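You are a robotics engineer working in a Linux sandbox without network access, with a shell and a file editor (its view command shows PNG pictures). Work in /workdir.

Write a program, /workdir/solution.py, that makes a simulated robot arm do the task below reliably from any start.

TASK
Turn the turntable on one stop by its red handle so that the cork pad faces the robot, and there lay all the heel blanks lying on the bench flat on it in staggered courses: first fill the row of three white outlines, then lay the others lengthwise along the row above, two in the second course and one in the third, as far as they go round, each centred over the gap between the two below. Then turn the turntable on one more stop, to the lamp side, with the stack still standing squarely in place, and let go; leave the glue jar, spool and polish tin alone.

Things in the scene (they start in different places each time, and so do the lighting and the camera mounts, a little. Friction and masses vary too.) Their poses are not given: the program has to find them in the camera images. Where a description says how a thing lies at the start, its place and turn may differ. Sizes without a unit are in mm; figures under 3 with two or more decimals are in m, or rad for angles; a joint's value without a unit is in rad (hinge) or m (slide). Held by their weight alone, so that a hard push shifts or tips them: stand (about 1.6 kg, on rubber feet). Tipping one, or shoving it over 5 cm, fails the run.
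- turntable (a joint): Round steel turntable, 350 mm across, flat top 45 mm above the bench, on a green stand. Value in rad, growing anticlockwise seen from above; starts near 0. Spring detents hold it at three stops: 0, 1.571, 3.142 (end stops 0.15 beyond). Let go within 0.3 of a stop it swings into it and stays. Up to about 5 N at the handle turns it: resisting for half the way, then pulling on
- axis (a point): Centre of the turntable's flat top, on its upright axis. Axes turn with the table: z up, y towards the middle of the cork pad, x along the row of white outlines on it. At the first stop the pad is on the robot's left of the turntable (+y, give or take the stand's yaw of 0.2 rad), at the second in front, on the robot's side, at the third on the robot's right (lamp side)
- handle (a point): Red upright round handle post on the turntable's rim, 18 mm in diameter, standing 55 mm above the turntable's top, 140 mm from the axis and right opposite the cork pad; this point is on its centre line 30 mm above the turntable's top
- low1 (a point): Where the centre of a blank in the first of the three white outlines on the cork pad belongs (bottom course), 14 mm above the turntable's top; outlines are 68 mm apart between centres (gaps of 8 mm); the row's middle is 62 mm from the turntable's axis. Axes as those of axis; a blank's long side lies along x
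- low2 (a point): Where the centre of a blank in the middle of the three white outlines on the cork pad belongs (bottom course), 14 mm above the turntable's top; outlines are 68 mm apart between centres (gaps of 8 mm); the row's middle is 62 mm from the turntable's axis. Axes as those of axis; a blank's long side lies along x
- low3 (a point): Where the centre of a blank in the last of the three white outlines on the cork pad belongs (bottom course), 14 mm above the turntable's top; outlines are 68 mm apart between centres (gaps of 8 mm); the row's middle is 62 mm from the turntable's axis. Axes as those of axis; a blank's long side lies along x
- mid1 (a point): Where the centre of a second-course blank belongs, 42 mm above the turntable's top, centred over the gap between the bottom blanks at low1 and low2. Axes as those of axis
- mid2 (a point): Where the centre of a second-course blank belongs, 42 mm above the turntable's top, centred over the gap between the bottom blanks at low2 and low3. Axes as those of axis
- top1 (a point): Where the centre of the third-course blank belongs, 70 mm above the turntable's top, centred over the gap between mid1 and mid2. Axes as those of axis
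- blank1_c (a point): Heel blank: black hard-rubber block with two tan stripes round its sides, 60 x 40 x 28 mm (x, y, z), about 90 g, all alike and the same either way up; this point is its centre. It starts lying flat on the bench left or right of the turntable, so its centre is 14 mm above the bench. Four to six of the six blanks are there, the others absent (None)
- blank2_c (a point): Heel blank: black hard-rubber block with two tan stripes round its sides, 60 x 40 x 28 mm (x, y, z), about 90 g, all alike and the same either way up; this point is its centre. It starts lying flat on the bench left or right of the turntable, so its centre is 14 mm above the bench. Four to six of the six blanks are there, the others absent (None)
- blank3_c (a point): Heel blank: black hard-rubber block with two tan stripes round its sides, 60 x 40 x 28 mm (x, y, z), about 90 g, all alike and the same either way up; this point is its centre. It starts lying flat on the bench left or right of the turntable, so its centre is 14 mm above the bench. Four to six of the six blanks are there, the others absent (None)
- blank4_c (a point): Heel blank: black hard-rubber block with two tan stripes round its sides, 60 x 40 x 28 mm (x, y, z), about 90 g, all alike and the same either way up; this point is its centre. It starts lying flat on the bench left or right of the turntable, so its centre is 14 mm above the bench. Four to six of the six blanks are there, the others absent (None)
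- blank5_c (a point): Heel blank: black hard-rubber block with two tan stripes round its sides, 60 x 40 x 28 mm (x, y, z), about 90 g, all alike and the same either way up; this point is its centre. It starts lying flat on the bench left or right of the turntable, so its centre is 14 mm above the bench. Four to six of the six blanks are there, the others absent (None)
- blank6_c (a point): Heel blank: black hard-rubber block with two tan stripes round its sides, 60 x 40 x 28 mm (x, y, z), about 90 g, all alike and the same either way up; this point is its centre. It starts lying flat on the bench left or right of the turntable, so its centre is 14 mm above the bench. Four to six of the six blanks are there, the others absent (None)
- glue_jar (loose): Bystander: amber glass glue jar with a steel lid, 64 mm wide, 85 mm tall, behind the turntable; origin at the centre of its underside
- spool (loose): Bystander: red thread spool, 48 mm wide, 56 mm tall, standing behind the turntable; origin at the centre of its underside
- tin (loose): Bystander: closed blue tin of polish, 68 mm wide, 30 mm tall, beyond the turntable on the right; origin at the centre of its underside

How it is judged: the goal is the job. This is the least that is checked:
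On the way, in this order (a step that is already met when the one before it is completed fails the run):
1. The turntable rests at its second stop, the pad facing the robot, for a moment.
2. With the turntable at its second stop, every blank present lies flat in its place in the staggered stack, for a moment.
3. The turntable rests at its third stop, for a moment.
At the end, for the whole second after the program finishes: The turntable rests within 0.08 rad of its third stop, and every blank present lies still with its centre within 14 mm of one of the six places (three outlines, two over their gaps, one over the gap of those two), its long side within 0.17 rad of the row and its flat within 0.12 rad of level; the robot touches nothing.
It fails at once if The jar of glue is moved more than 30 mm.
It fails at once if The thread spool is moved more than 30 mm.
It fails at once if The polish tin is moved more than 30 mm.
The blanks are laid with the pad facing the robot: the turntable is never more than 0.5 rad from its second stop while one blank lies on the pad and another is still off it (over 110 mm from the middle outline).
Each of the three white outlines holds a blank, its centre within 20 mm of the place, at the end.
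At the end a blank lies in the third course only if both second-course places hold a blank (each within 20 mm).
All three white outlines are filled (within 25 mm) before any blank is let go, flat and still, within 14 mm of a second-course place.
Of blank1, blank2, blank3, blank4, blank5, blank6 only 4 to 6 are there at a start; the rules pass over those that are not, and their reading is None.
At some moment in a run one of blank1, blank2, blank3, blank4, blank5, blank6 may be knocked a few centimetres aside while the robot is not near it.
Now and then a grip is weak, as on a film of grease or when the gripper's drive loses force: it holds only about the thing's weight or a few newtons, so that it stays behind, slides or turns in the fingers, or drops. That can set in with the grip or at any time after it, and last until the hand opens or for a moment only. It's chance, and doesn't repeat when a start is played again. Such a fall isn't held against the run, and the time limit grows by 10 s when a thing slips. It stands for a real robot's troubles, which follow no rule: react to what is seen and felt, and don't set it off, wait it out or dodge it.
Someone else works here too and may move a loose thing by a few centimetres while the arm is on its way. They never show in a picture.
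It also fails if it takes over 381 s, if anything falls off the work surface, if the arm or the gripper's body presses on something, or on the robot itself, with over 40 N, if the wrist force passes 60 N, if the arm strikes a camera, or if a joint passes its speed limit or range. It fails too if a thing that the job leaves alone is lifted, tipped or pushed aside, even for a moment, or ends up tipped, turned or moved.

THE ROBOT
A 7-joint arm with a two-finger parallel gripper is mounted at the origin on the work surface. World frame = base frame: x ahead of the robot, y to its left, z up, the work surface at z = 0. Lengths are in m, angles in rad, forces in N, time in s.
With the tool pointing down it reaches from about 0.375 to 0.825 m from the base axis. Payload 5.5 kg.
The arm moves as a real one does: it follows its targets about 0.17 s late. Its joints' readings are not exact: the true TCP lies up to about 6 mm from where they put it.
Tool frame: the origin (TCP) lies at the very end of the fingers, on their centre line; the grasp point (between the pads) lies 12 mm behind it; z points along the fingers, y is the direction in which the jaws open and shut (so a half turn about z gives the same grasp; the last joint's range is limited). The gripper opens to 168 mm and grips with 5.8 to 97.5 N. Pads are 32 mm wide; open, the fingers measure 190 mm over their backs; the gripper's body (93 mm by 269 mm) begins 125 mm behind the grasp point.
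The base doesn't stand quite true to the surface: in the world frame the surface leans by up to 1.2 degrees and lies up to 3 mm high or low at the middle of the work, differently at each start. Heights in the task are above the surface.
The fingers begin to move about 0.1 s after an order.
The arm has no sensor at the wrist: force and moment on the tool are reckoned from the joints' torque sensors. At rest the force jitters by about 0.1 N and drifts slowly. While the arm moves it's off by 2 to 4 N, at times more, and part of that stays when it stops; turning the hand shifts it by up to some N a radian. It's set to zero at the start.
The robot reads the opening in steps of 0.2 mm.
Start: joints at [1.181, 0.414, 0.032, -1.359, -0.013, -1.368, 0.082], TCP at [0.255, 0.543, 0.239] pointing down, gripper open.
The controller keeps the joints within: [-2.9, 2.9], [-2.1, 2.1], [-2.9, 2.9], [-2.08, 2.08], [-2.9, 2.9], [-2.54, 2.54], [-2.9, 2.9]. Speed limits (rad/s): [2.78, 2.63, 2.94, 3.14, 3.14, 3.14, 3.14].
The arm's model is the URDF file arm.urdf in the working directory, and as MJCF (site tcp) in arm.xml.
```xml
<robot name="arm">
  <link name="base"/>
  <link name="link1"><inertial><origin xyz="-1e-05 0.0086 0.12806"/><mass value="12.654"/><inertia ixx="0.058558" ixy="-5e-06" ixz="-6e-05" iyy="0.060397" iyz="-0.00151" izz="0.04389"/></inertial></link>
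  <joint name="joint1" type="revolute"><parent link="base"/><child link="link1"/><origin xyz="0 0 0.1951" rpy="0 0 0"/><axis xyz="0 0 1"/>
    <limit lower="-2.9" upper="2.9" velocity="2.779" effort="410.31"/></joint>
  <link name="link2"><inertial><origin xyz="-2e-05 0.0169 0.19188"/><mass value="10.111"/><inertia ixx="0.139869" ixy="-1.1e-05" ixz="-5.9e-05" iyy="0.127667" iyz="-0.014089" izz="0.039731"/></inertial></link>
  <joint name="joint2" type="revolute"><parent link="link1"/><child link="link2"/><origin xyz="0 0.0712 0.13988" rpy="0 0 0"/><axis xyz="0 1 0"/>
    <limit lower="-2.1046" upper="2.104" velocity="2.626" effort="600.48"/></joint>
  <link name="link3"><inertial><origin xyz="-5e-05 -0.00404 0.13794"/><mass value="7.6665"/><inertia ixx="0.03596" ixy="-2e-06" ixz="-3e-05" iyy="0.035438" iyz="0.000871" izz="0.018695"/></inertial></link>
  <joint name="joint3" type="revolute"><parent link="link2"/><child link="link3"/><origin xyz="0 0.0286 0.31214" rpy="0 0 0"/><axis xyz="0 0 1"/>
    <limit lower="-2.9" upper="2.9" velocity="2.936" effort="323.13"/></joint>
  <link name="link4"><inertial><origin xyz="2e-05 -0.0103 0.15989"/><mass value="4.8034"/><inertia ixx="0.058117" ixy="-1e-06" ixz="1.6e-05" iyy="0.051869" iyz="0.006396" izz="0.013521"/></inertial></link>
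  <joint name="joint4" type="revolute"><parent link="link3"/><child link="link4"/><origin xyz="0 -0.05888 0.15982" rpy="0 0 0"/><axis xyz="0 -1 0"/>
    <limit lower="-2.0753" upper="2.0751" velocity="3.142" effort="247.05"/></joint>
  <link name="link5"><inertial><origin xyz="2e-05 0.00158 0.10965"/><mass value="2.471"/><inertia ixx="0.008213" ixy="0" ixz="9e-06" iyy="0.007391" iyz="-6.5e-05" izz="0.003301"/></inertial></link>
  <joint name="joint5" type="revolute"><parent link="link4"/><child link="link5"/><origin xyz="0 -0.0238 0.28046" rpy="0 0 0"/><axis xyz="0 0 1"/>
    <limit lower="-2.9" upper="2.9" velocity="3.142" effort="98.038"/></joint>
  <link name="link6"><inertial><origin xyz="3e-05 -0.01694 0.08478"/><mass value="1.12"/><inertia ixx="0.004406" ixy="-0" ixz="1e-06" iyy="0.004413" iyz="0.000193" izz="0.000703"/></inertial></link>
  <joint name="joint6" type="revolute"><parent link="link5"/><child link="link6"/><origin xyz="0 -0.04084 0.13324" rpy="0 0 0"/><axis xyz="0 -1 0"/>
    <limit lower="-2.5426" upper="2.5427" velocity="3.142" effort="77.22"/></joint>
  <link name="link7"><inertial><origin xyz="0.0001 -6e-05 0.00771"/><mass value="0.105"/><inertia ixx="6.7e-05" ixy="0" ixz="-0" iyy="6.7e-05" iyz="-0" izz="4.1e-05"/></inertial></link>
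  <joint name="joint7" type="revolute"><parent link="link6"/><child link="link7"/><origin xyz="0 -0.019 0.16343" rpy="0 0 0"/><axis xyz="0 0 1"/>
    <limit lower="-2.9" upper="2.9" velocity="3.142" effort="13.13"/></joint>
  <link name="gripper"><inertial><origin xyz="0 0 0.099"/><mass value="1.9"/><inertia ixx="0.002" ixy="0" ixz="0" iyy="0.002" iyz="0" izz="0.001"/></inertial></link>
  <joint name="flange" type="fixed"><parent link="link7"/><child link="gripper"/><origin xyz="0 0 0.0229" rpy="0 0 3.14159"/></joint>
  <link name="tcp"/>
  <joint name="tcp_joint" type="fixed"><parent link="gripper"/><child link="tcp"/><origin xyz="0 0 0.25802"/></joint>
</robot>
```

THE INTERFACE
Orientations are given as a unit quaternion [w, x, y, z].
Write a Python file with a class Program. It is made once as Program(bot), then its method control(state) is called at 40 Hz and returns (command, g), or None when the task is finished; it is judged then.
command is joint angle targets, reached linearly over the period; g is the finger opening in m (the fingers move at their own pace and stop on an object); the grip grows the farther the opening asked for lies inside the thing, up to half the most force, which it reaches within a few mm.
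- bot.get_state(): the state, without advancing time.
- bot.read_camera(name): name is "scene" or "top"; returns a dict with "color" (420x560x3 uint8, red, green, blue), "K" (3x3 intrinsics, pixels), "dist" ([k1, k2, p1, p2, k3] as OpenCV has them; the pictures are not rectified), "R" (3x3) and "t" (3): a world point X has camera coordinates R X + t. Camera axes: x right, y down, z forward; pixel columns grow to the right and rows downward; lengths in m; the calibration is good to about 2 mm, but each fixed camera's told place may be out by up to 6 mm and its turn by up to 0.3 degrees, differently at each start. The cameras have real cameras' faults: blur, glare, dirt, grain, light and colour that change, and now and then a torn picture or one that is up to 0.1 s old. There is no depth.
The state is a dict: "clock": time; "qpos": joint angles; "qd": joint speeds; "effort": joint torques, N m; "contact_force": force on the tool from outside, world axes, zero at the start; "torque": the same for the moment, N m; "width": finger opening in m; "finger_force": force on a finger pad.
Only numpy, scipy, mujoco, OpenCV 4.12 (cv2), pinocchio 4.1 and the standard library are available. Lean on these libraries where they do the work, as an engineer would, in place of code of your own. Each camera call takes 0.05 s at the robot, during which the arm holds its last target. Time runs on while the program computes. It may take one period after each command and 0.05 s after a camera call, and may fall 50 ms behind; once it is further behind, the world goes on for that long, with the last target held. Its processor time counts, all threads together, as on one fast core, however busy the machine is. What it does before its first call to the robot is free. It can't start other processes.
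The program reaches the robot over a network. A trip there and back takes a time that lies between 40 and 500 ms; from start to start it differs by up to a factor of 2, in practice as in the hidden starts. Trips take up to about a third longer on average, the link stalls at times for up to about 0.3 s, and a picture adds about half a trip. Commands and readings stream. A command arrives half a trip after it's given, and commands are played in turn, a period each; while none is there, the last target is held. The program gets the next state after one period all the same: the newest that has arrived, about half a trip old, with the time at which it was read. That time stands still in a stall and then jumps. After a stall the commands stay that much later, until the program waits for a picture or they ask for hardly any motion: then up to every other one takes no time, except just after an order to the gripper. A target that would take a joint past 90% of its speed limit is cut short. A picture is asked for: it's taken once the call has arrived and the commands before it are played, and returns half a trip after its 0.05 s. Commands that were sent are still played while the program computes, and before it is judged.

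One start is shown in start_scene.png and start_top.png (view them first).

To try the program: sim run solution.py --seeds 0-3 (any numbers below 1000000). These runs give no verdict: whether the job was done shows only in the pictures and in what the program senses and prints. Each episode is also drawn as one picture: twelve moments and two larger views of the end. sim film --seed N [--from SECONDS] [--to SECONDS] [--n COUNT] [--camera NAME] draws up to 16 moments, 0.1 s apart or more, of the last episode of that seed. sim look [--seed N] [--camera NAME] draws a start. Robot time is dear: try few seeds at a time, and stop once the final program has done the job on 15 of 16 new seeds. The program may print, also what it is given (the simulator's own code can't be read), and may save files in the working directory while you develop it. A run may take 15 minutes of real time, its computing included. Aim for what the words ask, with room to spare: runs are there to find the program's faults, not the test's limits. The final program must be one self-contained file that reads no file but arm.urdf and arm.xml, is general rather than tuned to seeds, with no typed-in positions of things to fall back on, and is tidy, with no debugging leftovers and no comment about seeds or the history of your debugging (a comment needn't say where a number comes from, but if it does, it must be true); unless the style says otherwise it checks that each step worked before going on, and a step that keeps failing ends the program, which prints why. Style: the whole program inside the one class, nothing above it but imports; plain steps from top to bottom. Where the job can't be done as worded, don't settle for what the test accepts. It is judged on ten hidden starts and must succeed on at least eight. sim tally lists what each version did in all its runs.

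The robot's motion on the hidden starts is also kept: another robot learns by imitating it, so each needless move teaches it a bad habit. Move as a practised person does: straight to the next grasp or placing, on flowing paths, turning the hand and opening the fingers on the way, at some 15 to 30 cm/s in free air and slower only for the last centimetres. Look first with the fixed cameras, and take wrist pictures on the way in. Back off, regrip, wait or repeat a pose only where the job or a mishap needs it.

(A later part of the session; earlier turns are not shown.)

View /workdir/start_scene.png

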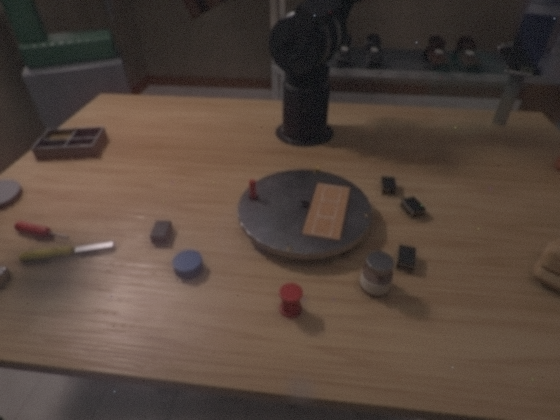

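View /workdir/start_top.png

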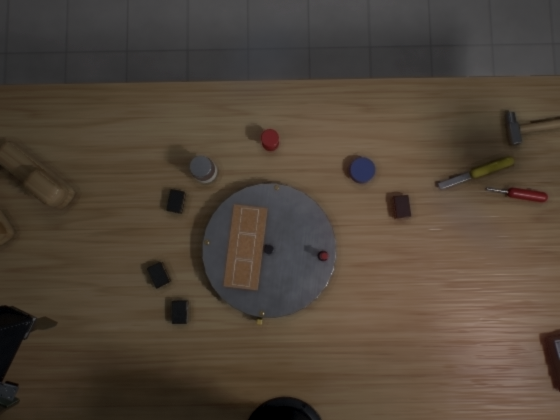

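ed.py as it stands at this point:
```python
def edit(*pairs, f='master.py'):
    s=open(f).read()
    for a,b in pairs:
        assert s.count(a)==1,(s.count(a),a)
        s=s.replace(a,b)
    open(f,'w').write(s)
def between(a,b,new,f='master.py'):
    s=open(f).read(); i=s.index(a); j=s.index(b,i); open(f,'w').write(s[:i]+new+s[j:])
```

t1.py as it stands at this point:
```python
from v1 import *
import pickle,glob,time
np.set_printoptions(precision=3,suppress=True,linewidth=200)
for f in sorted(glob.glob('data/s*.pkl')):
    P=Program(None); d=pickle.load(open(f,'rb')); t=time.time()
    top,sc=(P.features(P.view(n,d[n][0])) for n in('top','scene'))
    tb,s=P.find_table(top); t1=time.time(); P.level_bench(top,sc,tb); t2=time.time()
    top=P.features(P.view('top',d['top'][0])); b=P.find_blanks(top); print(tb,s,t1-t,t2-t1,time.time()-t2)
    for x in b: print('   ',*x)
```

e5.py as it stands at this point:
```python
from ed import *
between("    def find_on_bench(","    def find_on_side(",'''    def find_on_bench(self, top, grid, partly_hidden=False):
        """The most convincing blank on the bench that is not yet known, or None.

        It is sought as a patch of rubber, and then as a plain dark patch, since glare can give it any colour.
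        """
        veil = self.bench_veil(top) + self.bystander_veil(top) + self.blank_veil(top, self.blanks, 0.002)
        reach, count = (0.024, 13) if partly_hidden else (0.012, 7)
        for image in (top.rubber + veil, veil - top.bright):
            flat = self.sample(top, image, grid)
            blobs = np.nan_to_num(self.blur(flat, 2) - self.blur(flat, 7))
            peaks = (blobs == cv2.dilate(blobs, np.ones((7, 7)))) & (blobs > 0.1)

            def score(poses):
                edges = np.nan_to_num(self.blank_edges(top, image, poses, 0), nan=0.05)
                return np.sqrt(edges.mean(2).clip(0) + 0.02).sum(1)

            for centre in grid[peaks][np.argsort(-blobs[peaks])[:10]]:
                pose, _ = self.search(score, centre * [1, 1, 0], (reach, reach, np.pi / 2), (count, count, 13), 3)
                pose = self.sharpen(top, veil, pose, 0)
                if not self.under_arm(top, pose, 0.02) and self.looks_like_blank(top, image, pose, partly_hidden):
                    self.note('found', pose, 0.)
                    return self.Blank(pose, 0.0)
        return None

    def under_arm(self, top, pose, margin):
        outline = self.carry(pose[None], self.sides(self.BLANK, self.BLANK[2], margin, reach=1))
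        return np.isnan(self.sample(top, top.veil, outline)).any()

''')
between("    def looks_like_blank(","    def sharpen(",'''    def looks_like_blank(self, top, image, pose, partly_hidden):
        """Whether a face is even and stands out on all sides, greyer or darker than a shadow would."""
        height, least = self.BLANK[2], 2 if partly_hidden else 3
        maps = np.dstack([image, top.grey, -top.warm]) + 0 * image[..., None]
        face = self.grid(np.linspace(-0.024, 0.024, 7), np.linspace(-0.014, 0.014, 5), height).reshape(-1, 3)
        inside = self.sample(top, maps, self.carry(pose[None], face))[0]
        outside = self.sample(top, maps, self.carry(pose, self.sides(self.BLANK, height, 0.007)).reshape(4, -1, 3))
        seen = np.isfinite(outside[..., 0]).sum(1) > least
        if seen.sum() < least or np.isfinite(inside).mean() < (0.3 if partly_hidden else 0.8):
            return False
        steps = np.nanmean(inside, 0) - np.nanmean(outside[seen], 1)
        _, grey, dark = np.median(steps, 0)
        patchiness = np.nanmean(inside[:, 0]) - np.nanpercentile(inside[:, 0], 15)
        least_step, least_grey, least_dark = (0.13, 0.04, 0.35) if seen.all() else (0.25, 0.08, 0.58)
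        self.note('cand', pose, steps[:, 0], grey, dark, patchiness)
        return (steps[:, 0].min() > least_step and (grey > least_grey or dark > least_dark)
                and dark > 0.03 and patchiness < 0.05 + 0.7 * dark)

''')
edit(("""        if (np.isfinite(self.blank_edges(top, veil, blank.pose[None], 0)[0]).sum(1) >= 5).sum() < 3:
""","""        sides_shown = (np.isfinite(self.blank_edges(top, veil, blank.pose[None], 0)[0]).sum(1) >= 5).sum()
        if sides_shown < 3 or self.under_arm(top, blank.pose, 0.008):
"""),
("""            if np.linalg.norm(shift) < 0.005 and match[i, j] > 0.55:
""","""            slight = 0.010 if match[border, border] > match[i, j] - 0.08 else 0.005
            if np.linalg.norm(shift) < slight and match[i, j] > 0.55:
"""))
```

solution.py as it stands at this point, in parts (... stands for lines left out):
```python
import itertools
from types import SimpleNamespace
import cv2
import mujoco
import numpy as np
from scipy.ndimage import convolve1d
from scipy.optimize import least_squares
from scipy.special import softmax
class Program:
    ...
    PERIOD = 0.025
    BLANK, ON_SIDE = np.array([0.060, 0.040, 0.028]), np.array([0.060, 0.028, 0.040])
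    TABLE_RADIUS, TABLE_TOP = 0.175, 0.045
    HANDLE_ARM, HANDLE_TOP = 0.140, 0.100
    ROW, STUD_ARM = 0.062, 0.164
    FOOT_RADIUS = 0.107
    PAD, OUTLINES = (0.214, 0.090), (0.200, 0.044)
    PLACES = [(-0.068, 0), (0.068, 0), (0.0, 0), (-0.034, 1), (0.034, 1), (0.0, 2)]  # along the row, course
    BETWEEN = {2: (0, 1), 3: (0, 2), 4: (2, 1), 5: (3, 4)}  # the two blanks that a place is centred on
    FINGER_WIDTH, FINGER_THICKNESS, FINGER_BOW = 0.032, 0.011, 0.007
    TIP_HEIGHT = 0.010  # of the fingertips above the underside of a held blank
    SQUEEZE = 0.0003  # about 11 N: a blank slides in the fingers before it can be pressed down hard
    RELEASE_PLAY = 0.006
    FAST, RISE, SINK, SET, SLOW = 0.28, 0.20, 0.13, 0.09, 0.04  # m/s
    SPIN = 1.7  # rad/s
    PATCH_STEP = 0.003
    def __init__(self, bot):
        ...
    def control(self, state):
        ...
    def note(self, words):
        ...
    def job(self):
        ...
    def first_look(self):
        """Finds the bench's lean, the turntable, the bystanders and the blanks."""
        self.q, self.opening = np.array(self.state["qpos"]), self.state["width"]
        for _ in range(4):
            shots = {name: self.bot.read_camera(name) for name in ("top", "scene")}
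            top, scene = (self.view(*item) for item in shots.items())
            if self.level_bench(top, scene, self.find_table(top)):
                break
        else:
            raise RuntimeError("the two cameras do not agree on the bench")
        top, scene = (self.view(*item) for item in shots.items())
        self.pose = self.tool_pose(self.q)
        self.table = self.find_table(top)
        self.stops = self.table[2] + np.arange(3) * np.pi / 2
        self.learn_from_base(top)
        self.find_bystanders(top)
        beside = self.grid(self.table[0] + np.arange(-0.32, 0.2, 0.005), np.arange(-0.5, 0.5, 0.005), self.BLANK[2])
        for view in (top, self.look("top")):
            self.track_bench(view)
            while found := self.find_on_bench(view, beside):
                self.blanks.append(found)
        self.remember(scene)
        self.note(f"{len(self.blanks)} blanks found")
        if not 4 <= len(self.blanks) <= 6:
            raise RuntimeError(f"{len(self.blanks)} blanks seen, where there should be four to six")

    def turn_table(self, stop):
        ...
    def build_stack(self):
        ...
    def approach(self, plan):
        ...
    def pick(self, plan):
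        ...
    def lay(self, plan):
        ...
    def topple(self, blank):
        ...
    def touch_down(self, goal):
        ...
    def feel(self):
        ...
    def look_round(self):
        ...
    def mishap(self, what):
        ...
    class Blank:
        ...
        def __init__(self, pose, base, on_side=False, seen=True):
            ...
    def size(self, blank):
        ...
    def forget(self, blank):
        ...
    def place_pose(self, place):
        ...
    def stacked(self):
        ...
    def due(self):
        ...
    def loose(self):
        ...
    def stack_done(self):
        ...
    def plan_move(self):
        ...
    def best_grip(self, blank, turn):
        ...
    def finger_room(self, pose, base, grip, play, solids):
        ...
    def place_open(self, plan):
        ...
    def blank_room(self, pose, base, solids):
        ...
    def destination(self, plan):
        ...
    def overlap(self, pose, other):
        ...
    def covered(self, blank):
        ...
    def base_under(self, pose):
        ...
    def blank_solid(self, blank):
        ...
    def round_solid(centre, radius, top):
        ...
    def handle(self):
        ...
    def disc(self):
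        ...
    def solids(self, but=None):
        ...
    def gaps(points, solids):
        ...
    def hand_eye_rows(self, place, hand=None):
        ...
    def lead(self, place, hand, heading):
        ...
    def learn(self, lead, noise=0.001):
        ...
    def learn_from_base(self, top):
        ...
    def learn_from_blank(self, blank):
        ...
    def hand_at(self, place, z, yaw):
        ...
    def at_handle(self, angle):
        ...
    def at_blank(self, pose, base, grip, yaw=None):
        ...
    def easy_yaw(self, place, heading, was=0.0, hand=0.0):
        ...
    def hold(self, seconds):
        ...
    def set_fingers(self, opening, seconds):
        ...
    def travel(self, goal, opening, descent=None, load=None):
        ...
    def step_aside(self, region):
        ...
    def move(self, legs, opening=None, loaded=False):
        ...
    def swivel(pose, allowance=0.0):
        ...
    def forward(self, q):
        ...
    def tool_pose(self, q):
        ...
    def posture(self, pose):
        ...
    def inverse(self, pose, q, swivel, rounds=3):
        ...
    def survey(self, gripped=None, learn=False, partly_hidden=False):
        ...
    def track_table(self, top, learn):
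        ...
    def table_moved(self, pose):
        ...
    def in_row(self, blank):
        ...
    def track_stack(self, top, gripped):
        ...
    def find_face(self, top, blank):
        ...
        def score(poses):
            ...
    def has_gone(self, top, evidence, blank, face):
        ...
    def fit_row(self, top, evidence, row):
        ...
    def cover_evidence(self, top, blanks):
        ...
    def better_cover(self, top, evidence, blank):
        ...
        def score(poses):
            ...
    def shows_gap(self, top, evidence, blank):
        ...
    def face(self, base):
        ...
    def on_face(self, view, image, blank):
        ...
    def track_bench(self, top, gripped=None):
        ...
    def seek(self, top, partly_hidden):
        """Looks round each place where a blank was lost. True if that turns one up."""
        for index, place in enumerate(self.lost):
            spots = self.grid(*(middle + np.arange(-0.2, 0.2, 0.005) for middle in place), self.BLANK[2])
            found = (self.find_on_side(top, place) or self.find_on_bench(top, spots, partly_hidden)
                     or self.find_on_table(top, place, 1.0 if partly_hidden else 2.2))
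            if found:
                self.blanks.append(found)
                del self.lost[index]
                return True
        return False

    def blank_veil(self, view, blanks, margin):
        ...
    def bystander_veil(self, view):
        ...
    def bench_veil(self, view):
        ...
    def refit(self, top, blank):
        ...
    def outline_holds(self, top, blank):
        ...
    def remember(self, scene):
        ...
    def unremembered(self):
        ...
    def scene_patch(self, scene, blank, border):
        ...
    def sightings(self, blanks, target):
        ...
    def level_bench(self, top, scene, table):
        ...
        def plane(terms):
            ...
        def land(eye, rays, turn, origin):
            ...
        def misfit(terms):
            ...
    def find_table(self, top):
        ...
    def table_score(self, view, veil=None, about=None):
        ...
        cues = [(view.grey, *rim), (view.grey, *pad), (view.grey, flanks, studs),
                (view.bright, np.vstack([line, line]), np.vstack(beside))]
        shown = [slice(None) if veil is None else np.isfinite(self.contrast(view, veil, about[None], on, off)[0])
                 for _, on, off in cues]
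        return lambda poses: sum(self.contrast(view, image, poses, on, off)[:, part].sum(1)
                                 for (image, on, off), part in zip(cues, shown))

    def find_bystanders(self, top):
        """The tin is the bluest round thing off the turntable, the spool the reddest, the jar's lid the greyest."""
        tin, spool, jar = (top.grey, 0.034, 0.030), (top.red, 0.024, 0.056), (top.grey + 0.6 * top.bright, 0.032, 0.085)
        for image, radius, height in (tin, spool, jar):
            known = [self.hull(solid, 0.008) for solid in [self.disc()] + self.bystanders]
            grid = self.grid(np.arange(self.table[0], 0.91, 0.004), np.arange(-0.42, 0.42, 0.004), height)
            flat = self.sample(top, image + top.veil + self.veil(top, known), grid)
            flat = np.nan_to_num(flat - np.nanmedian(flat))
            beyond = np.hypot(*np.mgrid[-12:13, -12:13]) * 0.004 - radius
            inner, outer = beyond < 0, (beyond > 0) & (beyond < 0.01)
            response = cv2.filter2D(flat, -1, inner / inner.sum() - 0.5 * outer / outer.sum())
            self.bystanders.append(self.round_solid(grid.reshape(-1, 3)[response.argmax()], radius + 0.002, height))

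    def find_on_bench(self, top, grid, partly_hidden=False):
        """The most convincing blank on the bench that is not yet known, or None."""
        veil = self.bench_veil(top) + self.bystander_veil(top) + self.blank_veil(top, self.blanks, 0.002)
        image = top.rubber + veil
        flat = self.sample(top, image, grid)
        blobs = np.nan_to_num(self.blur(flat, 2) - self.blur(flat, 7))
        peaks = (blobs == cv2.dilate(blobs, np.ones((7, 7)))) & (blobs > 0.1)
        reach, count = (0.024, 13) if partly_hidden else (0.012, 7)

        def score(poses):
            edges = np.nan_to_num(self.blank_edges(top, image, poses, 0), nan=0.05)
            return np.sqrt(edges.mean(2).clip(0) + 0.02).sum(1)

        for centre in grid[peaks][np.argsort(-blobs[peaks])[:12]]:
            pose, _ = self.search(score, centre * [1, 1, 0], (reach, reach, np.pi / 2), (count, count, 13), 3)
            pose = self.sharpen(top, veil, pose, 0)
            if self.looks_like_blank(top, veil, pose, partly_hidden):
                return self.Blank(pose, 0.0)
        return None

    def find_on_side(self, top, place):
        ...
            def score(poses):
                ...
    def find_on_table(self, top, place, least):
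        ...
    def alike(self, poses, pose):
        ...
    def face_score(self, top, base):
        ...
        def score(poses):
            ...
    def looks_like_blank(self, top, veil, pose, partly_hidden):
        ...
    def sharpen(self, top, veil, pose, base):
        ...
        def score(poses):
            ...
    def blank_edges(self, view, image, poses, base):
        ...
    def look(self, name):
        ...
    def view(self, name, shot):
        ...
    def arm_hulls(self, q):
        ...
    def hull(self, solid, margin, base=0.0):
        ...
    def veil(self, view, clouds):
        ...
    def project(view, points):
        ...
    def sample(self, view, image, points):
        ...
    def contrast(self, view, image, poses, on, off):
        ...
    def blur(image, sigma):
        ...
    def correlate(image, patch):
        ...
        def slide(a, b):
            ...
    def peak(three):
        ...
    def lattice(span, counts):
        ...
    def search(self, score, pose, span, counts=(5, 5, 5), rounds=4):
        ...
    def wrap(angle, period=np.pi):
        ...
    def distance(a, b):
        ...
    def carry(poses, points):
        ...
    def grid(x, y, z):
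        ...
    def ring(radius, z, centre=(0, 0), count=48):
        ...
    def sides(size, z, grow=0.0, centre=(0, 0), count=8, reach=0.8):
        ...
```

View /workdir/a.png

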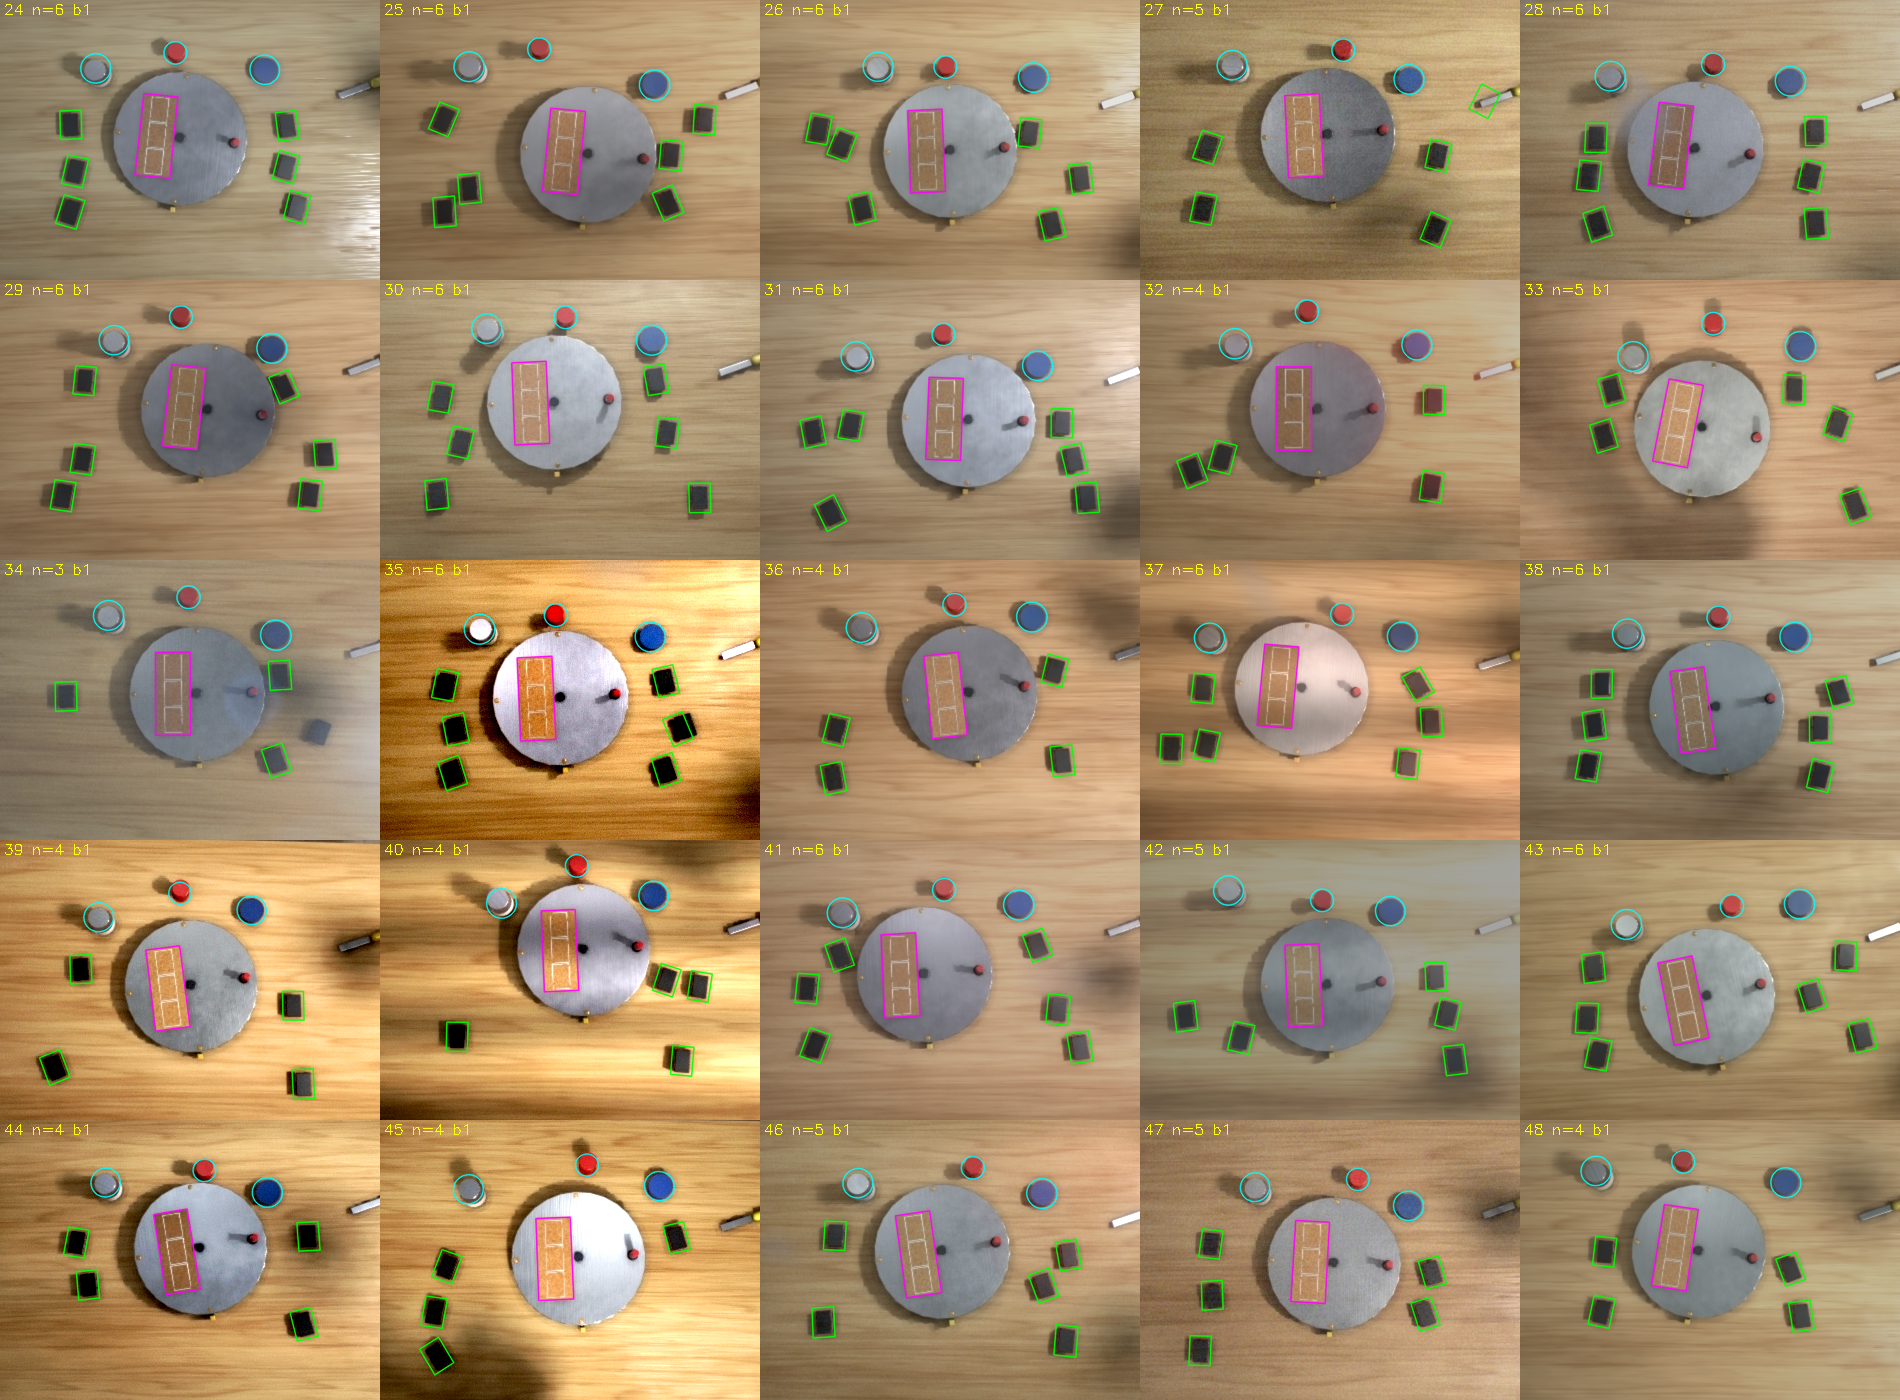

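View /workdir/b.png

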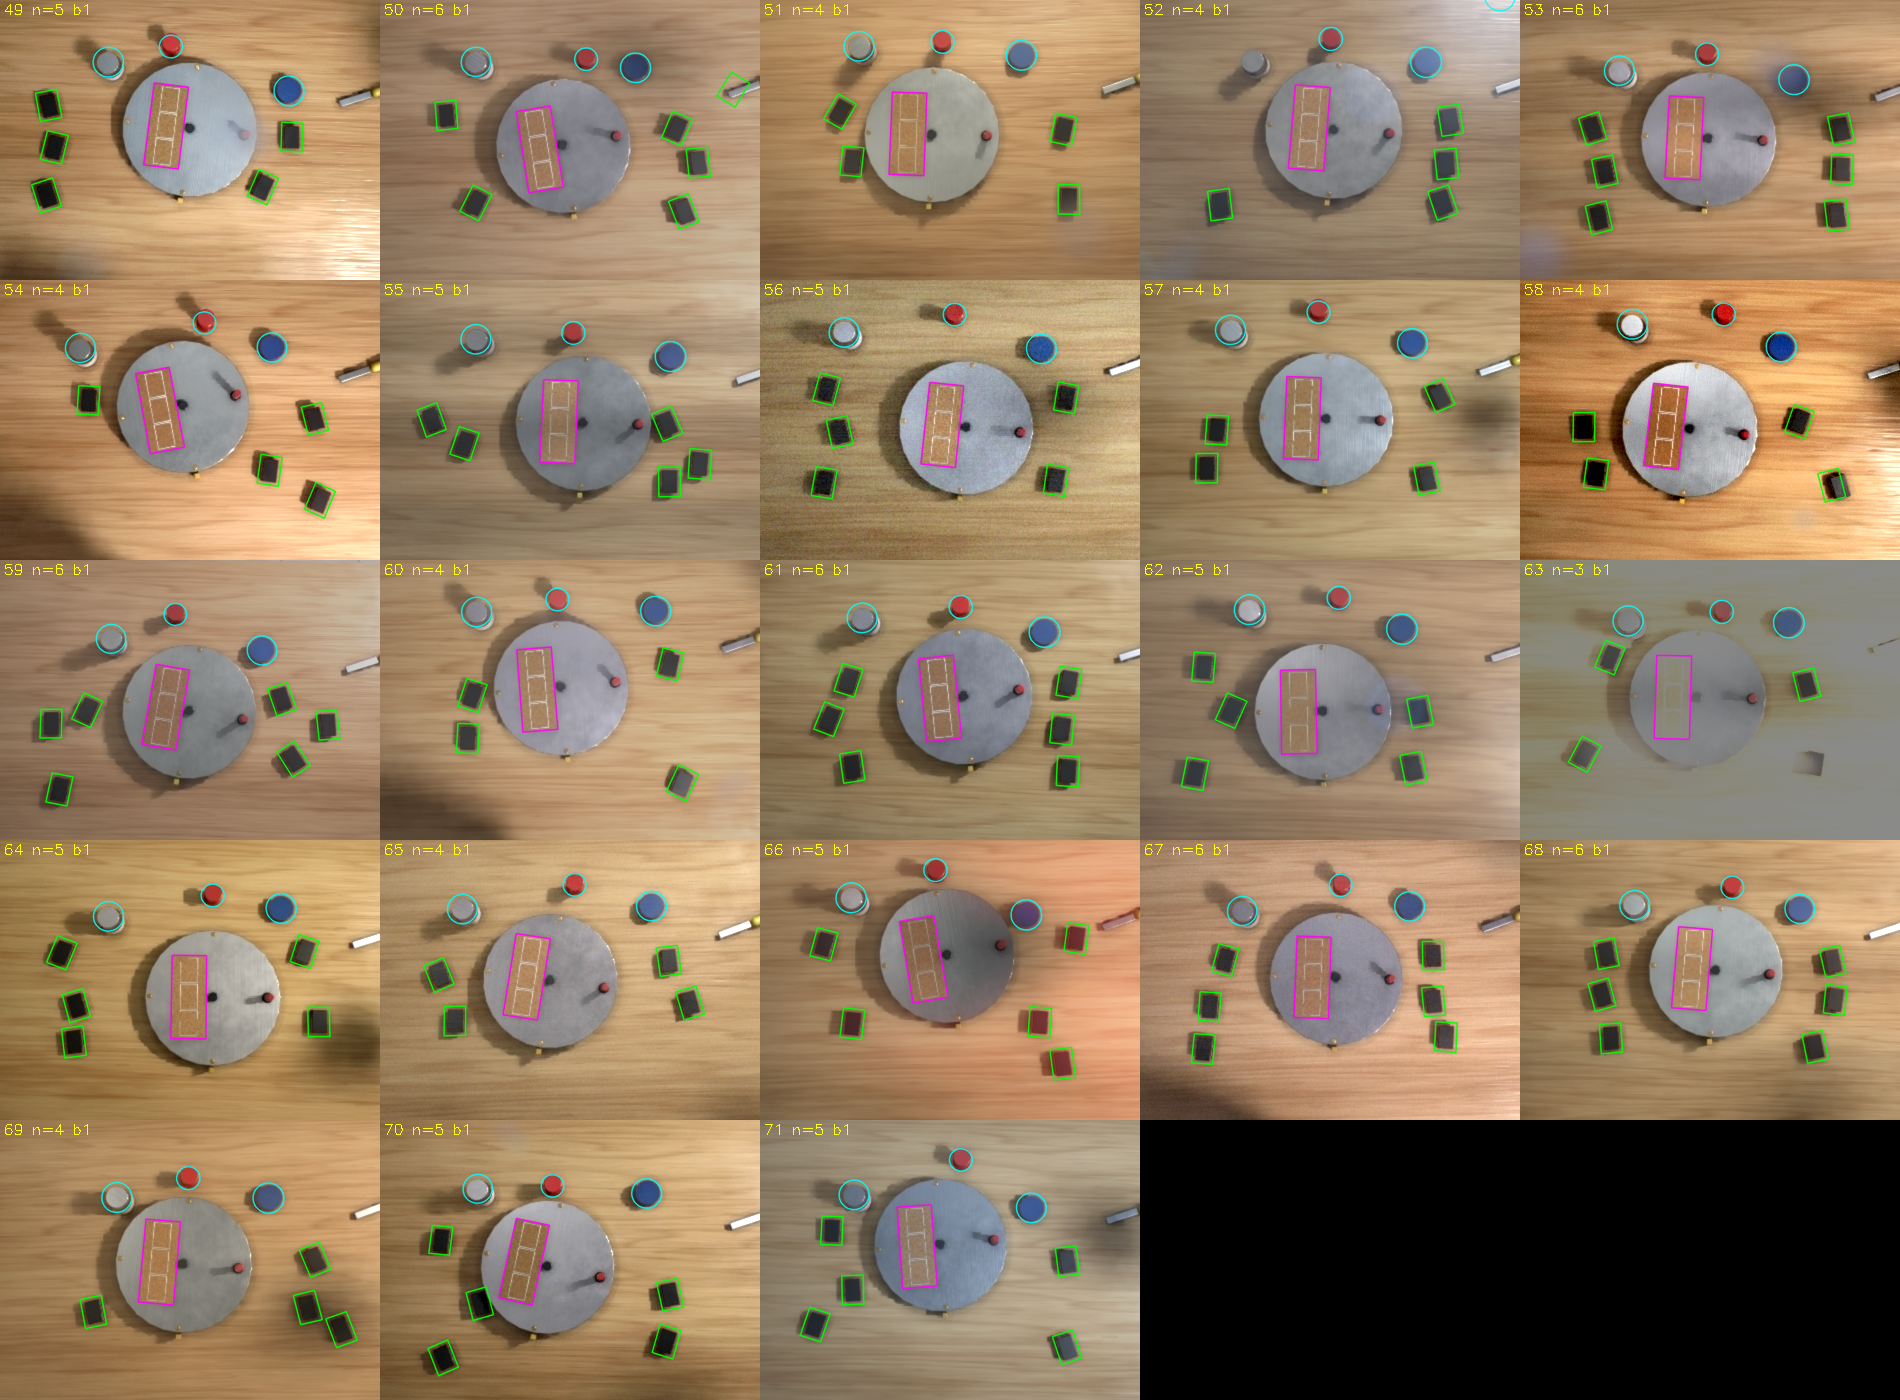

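```bash
cd /workdir && cat > t19.py <<'E'
from master import *
import pickle,glob,sys
F=sorted(glob.glob('data/s*.pkl'))
class B:
    def __init__(s,d): s.d=d; s.n={'top':0,'scene':0}
    def read_camera(s,n): s.n[n]+=1; return s.d[n][(s.n[n]-1)%4]
def start(i):
    P=Program(B(d:=pickle.load(open(F[i],'rb')))); P.state=dict(clock=0,qpos=[1.181, 0.414, 0.032, -1.359, -0.013, -1.368, 0.082],width=.168); P.note=lambda *a:0
    try: P.first_look()
    except RuntimeError as e: pass
    return P,d
def crop(P,d,n,c,poses):
    v=P.views[n]; col=d[n][0]['color'][...,::-1].astype('f'); u=P.project(v,np.array([[c[0],c[1],.014]]))[0].astype(int); o=u-30
    im=col[o[1]:o[1]+60,o[0]:o[0]+60]; im=cv2.resize((255*(im/np.percentile(im,98))**.7).clip(0,255).astype('uint8'),None,fx=4,fy=4,interpolation=cv2.INTER_CUBIC)
    for p in poses:
        for x in P.project(v,P.carry(p,[[a,b,z] for a in(-.03,.03) for b in(-.02,.02) for z in ((.028,) if n=='top' else (0,.028))])): cv2.circle(im,tuple(np.int32((x-o+.5)*4)),2,(0,255,0),-1)
    return im
if __name__=='__main__':
  ims=[]
  for i,dx,y in ((34,-.09,-.35),(63,-.16,-.31),(58,-.14,-.33),(58,0.02,-.25),(35,-.07,-.33),(35,.04,.3),(10,-.11,-.32),(13,-.18,-.32),(70,-.1,.25),(27,.09,-.44),(39,-.17,-.3),(52,.18,.22),(56,-.1,-.25),(47,0,-.28),(24,-.18,-.3),(8,-.05,-.35)):
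    P,d=start(i); c=(P.table[0]+dx,y); ims.append(np.vstack([crop(P,d,n,c,[b.pose for b in P.blanks]) for n in('top','scene')])); cv2.putText(ims[-1],str(i),(3,16),0,.6,(0,255,255),2)
  cv2.imwrite('a.png',np.vstack([np.hstack(ims[:8]),np.hstack(ims[8:])]))
E
python t19.py
```

View /workdir/a.png

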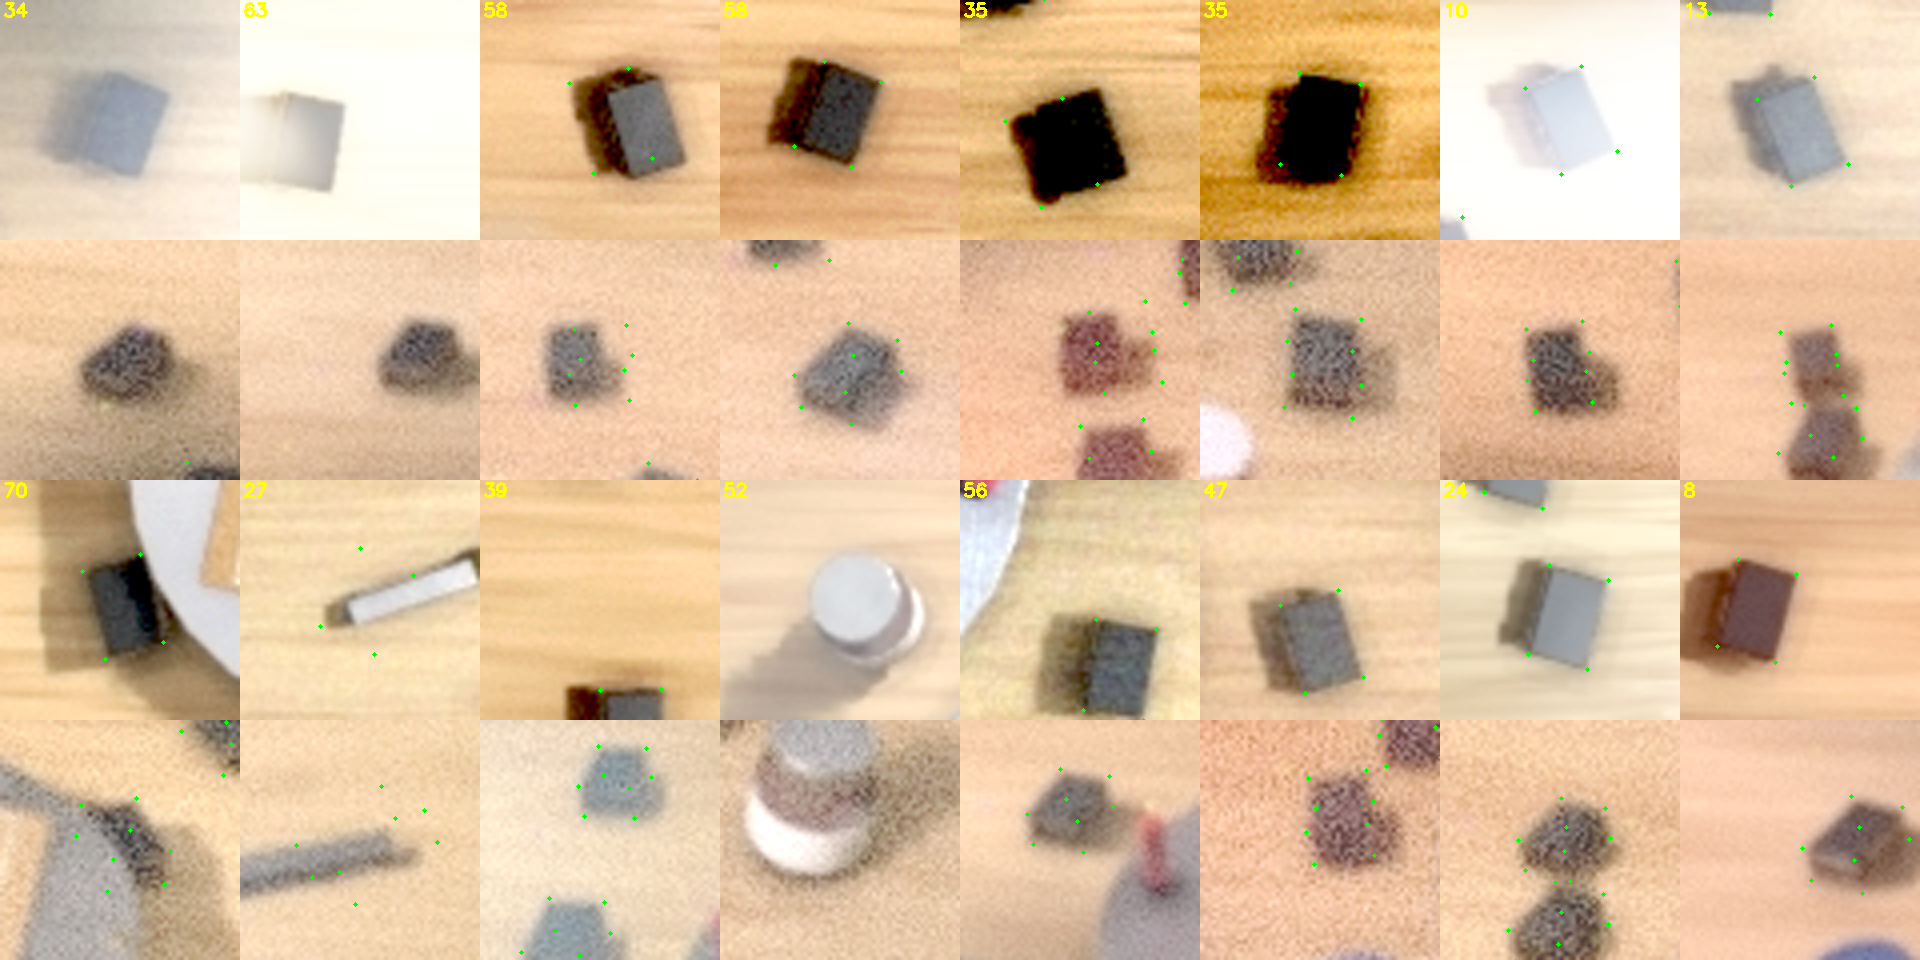

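```bash
cd /workdir && cp master.py v4.py && cat > e6.py <<'E'
from ed import *
between("    def find_on_bench(","    def under_arm(",'''    def find_on_bench(self, top, scene, grid, partly_hidden=False):
        """The most convincing blank on the bench that is not yet known, or None.

        Glare or a deep shadow may blur its outline for one camera, so both are asked.
        """
        veil = self.bench_veil(top) + self.bystander_veil(top) + self.blank_veil(top, self.blanks, 0.002)
        image = top.rubber - 0.5 * top.bright + veil
        smooth = cv2.GaussianBlur(scene.warm, (0, 0), 1.2)
        gloom = cv2.morphologyEx(smooth, cv2.MORPH_CLOSE, np.ones((41, 41))) - smooth
        gloom += self.bench_veil(scene) + self.bystander_veil(scene) + self.blank_veil(scene, self.blanks, 0)
        flat = self.sample(top, image, grid)
        blobs = self.blur(flat, 2) - self.blur(flat, 7)
        blobs = np.nan_to_num(blobs + 0.5 * np.nan_to_num(self.blur(self.sample(scene, gloom, grid), 2)))
        peaks = (blobs == cv2.dilate(blobs, np.ones((7, 7)))) & (blobs > 0.2)
        hull = np.vstack([self.sides(self.BLANK, z, -0.003, count=4) for z in (0.003, 0.025)])

        def score(poses):
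            edges = np.nan_to_num(self.blank_edges(top, image, poses, 0), nan=0.05)
            body = np.nan_to_num(self.sample(scene, gloom, self.carry(poses, hull)), nan=0.3)
            return np.sqrt(edges.mean(2).clip(0) + 0.02).sum(1) + 4 * np.sqrt(body.clip(0)).mean(1)

        for centre in grid[peaks][np.argsort(-blobs[peaks])[:10]]:
            pose, _ = self.search(score, centre * [1, 1, 0], (0.021, 0.021, np.pi / 2), (11, 11, 13), 3)
            pose = self.sharpen(top, veil, pose, 0)
            if self.under_arm(top, pose, 0.02):
                continue
            body = self.sample(scene, gloom, self.carry(pose[None], hull * [0.85, 0.85, 1]))
            body = np.nanpercentile(body, 20) if np.isfinite(body).mean() > 0.3 else np.nan
            if self.looks_like_blank(top, image, pose, partly_hidden, body):
                self.note('found', pose, 0.)
                return self.Blank(pose, 0.0)
        return None

''')
edit(("def looks_like_blank(self, top, image, pose, partly_hidden):","def looks_like_blank(self, top, image, pose, partly_hidden, body):"),
("grey, dark, patchiness)\n","grey, dark, patchiness, body)\n"),
("self.find_on_bench(view, beside)","self.find_on_bench(view, scene, beside)"),
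("np.arange(-0.5, 0.5, 0.005)","np.arange(-0.44, 0.44, 0.005)"),
("self.find_on_bench(top, spots, partly_hidden)","self.find_on_bench(top, self.look(\"scene\"), spots, partly_hidden)"),
("self.find_bystanders(top)","self.find_bystanders(top, scene)"))
between("    def find_bystanders(","    def find_on_bench(",'''    def find_bystanders(self, *views):
        """The tin is the bluest round thing off the turntable, the spool the reddest, the jar's lid the greyest."""
        tin, spool, jar = ((1, 0, 0), 0.034, 0.030), ((0, 1, 0), 0.024, 0.056), ((1, 0, 0.6), 0.032, 0.085)
        for colour, radius, height in (tin, spool, jar):
            known = [self.hull(solid, 0.008) for solid in [self.disc()] + self.bystanders]
            grid = self.grid(np.arange(self.table[0], 0.91, 0.004), np.arange(-0.42, 0.42, 0.004), height)
            beyond = np.hypot(*np.mgrid[-12:13, -12:13]) * 0.004 - radius
            inner, outer = beyond < 0, (beyond > 0) & (beyond < 0.01)
            response = 0
            for view, weight in zip(views, (1, 0.5)):
                image = np.dstack([view.grey, view.red, view.bright]) @ np.float32(colour)
                flat = self.sample(view, image + view.veil + self.veil(view, known), grid)
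                flat = np.nan_to_num(flat - np.nanmedian(flat))
                response += weight * cv2.filter2D(flat, -1, inner / inner.sum() - 0.5 * outer / outer.sum())
            self.bystanders.append(self.round_solid(grid.reshape(-1, 3)[response.argmax()], radius + 0.002, height))

''')
E
python e6.py; cat > t20.py <<'E'
import importlib,sys,pickle,glob,numpy as np
from multiprocessing import Pool
F=sorted(glob.glob('data/s*.pkl'))
class B:
    def __init__(s,d): s.d=d; s.n={'top':0,'scene':0}
    def read_camera(s,n): s.n[n]+=1; return s.d[n][(s.n[n]-1)%4]
def f(i):
    P=importlib.import_module(sys.argv[1]).Program(B(d:=pickle.load(open(F[i],'rb')))); P.state=dict(clock=0,qpos=[1.181, 0.414, 0.032, -1.359, -0.013, -1.368, 0.082],width=.168); R=[]
    def note(*a):
        if a[0]=='cand': R.append([i,0,*a[1][:2],len(a[2]),a[2].min(),np.median(a[2]),*a[3:]])
        if a[0]=='found': R[-1][1]=1
    P.note=note
    try: P.first_look()
    except RuntimeError as e: pass
    return np.array(R),np.array([b.pose for b in P.blanks]),np.array(P.bystanders)[:,:2],P.table,[b.doubted for b in P.blanks]
pickle.dump(Pool(4).map(f,range(len(F))),open(sys.argv[1]+'.res','wb'))
E
python t20.py v4; time python t20.py master; cat > t21.py <<'E'
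import pickle,numpy as np
np.set_printoptions(precision=2,suppress=True,linewidth=200)
A=pickle.load(open('v4.res','rb')); B=pickle.load(open('master.res','rb')); C=[]
for i,(a,b) in enumerate(zip(A,B)):
    truth=a[1][abs(a[1][:,1])<.42]
    if i==34: truth=np.vstack([truth,[a[3][0]-.09,-.35,0]])
    if i==63: truth=np.vstack([truth,[a[3][0]-.17,-.325,0]])
    D=np.linalg.norm(truth[:,None,:2]-b[1][None,:,:2],axis=2)
    dy=(truth[:,2]-b[1][D.argmin(1),2]+np.pi/2)%np.pi-np.pi/2
    if len(truth)!=len(b[1]) or D.min(1).max()>.003 or abs(dy).max()>.08 or abs(a[2]-b[2]).max()>.009 or any(b[4]): print(i,len(truth),len(b[1]),D.min(1)*1000,dy,(a[2]-b[2]).ravel()*1000,b[4] if any(b[4]) else '')
    for r in b[0]: C.append(np.r_[r,np.linalg.norm(truth[:,:2]-r[2:4],axis=1).min()<.025])
C=np.array(C); T=C[C[:,-1]==1]; F=C[C[:,-1]==0]
print('true by body'); print(T[np.argsort(T[:,10])[:8]]); print('nan',np.isnan(T[:,10]).sum()); print('true by minstep');print(T[np.argsort(T[:,5])[:6]]); print('false by body'); print(F[np.argsort(-np.nan_to_num(F[:,10]))[:16]]); print('false accepted',F[F[:,1]==1]); print(F[np.isnan(F[:,10])][:8])
E
python t21.py
```

```text
4 4 4 [0.22 0.13 0.21 0.27] [ 0.    0.    0.03 -0.01] [  0.   0. -12.   0.   4.   0.] 
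13 5 4 [  0.27   0.11   0.25   0.12 113.51] [ 0.02 -0.    0.02 -0.    0.37] [ 0.  0. -4.  0.  0.  0.] 
14 6 5 [  0.06   0.24   0.03   0.23   0.25 131.48] [ 0.   -0.   -0.01  0.   -0.    0.28] [ 0.  0. -4.  0.  0.  0.] 
24 6 5 [  0.19   0.04   0.34   0.07   0.07 108.7 ] [-0.01  0.01  0.01 -0.01 -0.    0.  ] [ 0.  0. -4.  0.  4. -4.] 
34 4 3 [  0.44   0.05   0.23 138.12] [-0.   -0.    0.01 -0.36] [-4.  0. -4.  0.  4.  0.] 
35 6 5 [  0.08   0.25   0.11   0.09   0.06 110.07] [ 0.01  0.01  0.   -0.   -0.    0.08] [ 0.  0. -4. -4.  0.  0.] 
40 4 4 [0.11 0.28 0.16 0.14] [ 0.    0.01 -0.   -0.01] [  0.   0.  -4.   0. -12.  -8.] 
49 5 5 [0.16 0.05 0.13 0.23 0.35] [-0.02  0.    0.01  0.   -0.  ] [ -4.  -4. -12.  -4.   0.   0.] 
52 4 4 [0.12 0.09 0.17 0.15] [ 0.01 -0.01  0.01 -0.02] [  -4.    0.   -4.    0.  160. -620.] 
58 4 3 [  0.03   0.11   0.56 185.23] [-0.    0.02  0.01  0.6 ] [0. 0. 0. 0. 0. 0.] 
63 4 3 [  0.16   0.36   0.06 215.63] [-0.01  0.01  0.   -0.24] [ 0.  0. -4.  0.  0.  0.] 
true by body
[[33.    1.    0.63  0.26  4.    1.41  1.55  0.32  0.69  0.17  0.01  1.  ]
 [33.    1.    0.52  0.28  4.    1.44  1.51  0.36  0.65  0.16  0.01  1.  ]
 [12.    1.    0.48 -0.26  4.    0.71  1.47  0.28  0.69  0.11  0.03  1.  ]
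 [12.    1.    0.37 -0.3   4.    0.84  1.14  0.3   0.43  0.1   0.04  1.  ]
 [33.    1.    0.62 -0.21  4.    1.16  1.53  0.32  0.67  0.09  0.04  1.  ]
 [54.    1.    0.54 -0.35  4.    1.3   1.82  0.38  0.84  0.15  0.05  1.  ]
 [33.    1.    0.53 -0.32  4.    1.16  1.28  0.33  0.49  0.12  0.06  1.  ]
 [16.    1.    0.57 -0.28  4.    0.79  1.44  0.33  0.59  0.09  0.07  1.  ]]
nan 1
true by minstep
[[35.    0.    0.47 -0.33  4.   -0.96  2.69  0.42  1.33  0.36  0.58  1.  ]
 [58.    0.    0.36 -0.35  4.   -0.05  1.41  0.6   0.16  0.24  0.56  1.  ]
 [24.    0.    0.35 -0.3   4.   -0.02  1.06  0.32  0.38  0.13  0.61  1.  ]
 [24.    0.    0.35 -0.3   4.    0.03  1.09  0.33  0.39  0.14  0.61  1.  ]
 [35.    0.    0.47 -0.33  4.    0.04  4.58  0.75  2.28  0.11  0.58  1.  ]
 [35.    0.    0.47 -0.33  4.    0.04  4.58  0.75  2.28  0.11  0.58  1.  ]]
false by body
[[63.    0.    0.36 -0.27  4.    0.36  0.38  0.    0.28  0.2   0.58  0.  ]
 [63.    0.    0.36 -0.27  4.    0.37  0.42  0.02  0.29  0.22  0.57  0.  ]
 [45.    0.    0.7   0.09  3.   -0.03  0.15 -0.19  0.17  0.16  0.49  0.  ]
 [45.    0.    0.72  0.07  3.    0.07  0.31  0.04  0.05  0.12  0.46  0.  ]
 [14.    0.    0.6   0.2   3.    0.07  0.22  0.02  0.13  0.12  0.44  0.  ]
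 [12.    0.    0.19  0.16  4.   -0.1   0.06 -0.03  0.07  0.08  0.43  0.  ]
 [12.    0.    0.21  0.19  4.   -0.08  0.05 -0.03  0.09  0.13  0.37  0.  ]
 [65.    0.    0.7   0.29  3.    0.12  0.43 -0.05  0.34  0.12  0.37  0.  ]
 [65.    0.    0.7   0.29  3.    0.09  0.41 -0.04  0.32  0.07  0.37  0.  ]
 [15.    0.    0.19  0.26  4.   -0.06  0.08 -0.01  0.06  0.05  0.37  0.  ]
 [15.    0.    0.18  0.27  4.   -0.01  0.03 -0.01  0.02  0.04  0.36  0.  ]
 [71.    0.    0.62  0.22  3.    0.08  0.09  0.    0.07  0.07  0.35  0.  ]
 [ 4.    0.    0.17  0.25  4.   -0.07  0.07  0.01  0.05  0.06  0.34  0.  ]
 [ 4.    0.    0.17  0.23  4.   -0.09  0.04  0.    0.03  0.15  0.34  0.  ]
 [21.    0.    0.37 -0.46  4.   -0.06  0.04 -0.02  0.05  0.07  0.34  0.  ]
 [35.    0.    0.56  0.19  3.    0.1   0.94  0.1   0.69  0.82  0.32  0.  ]]
false accepted []
[[28.    0.    0.37  0.07  3.   -0.06  0.54  0.01  0.36  0.18   nan  0.  ]
 [28.    0.    0.37  0.07  3.    0.02  0.51  0.02  0.36  0.15   nan  0.  ]
 [32.    0.    0.36  0.04  3.    0.2   0.56  0.04  0.34  0.2    nan  0.  ]
 [51.    0.    0.34  0.    3.    0.17  0.39  0.    0.21  0.13   nan  0.  ]]

real	0m33.814s
user	1m58.363s
sys	0m4.219s
```

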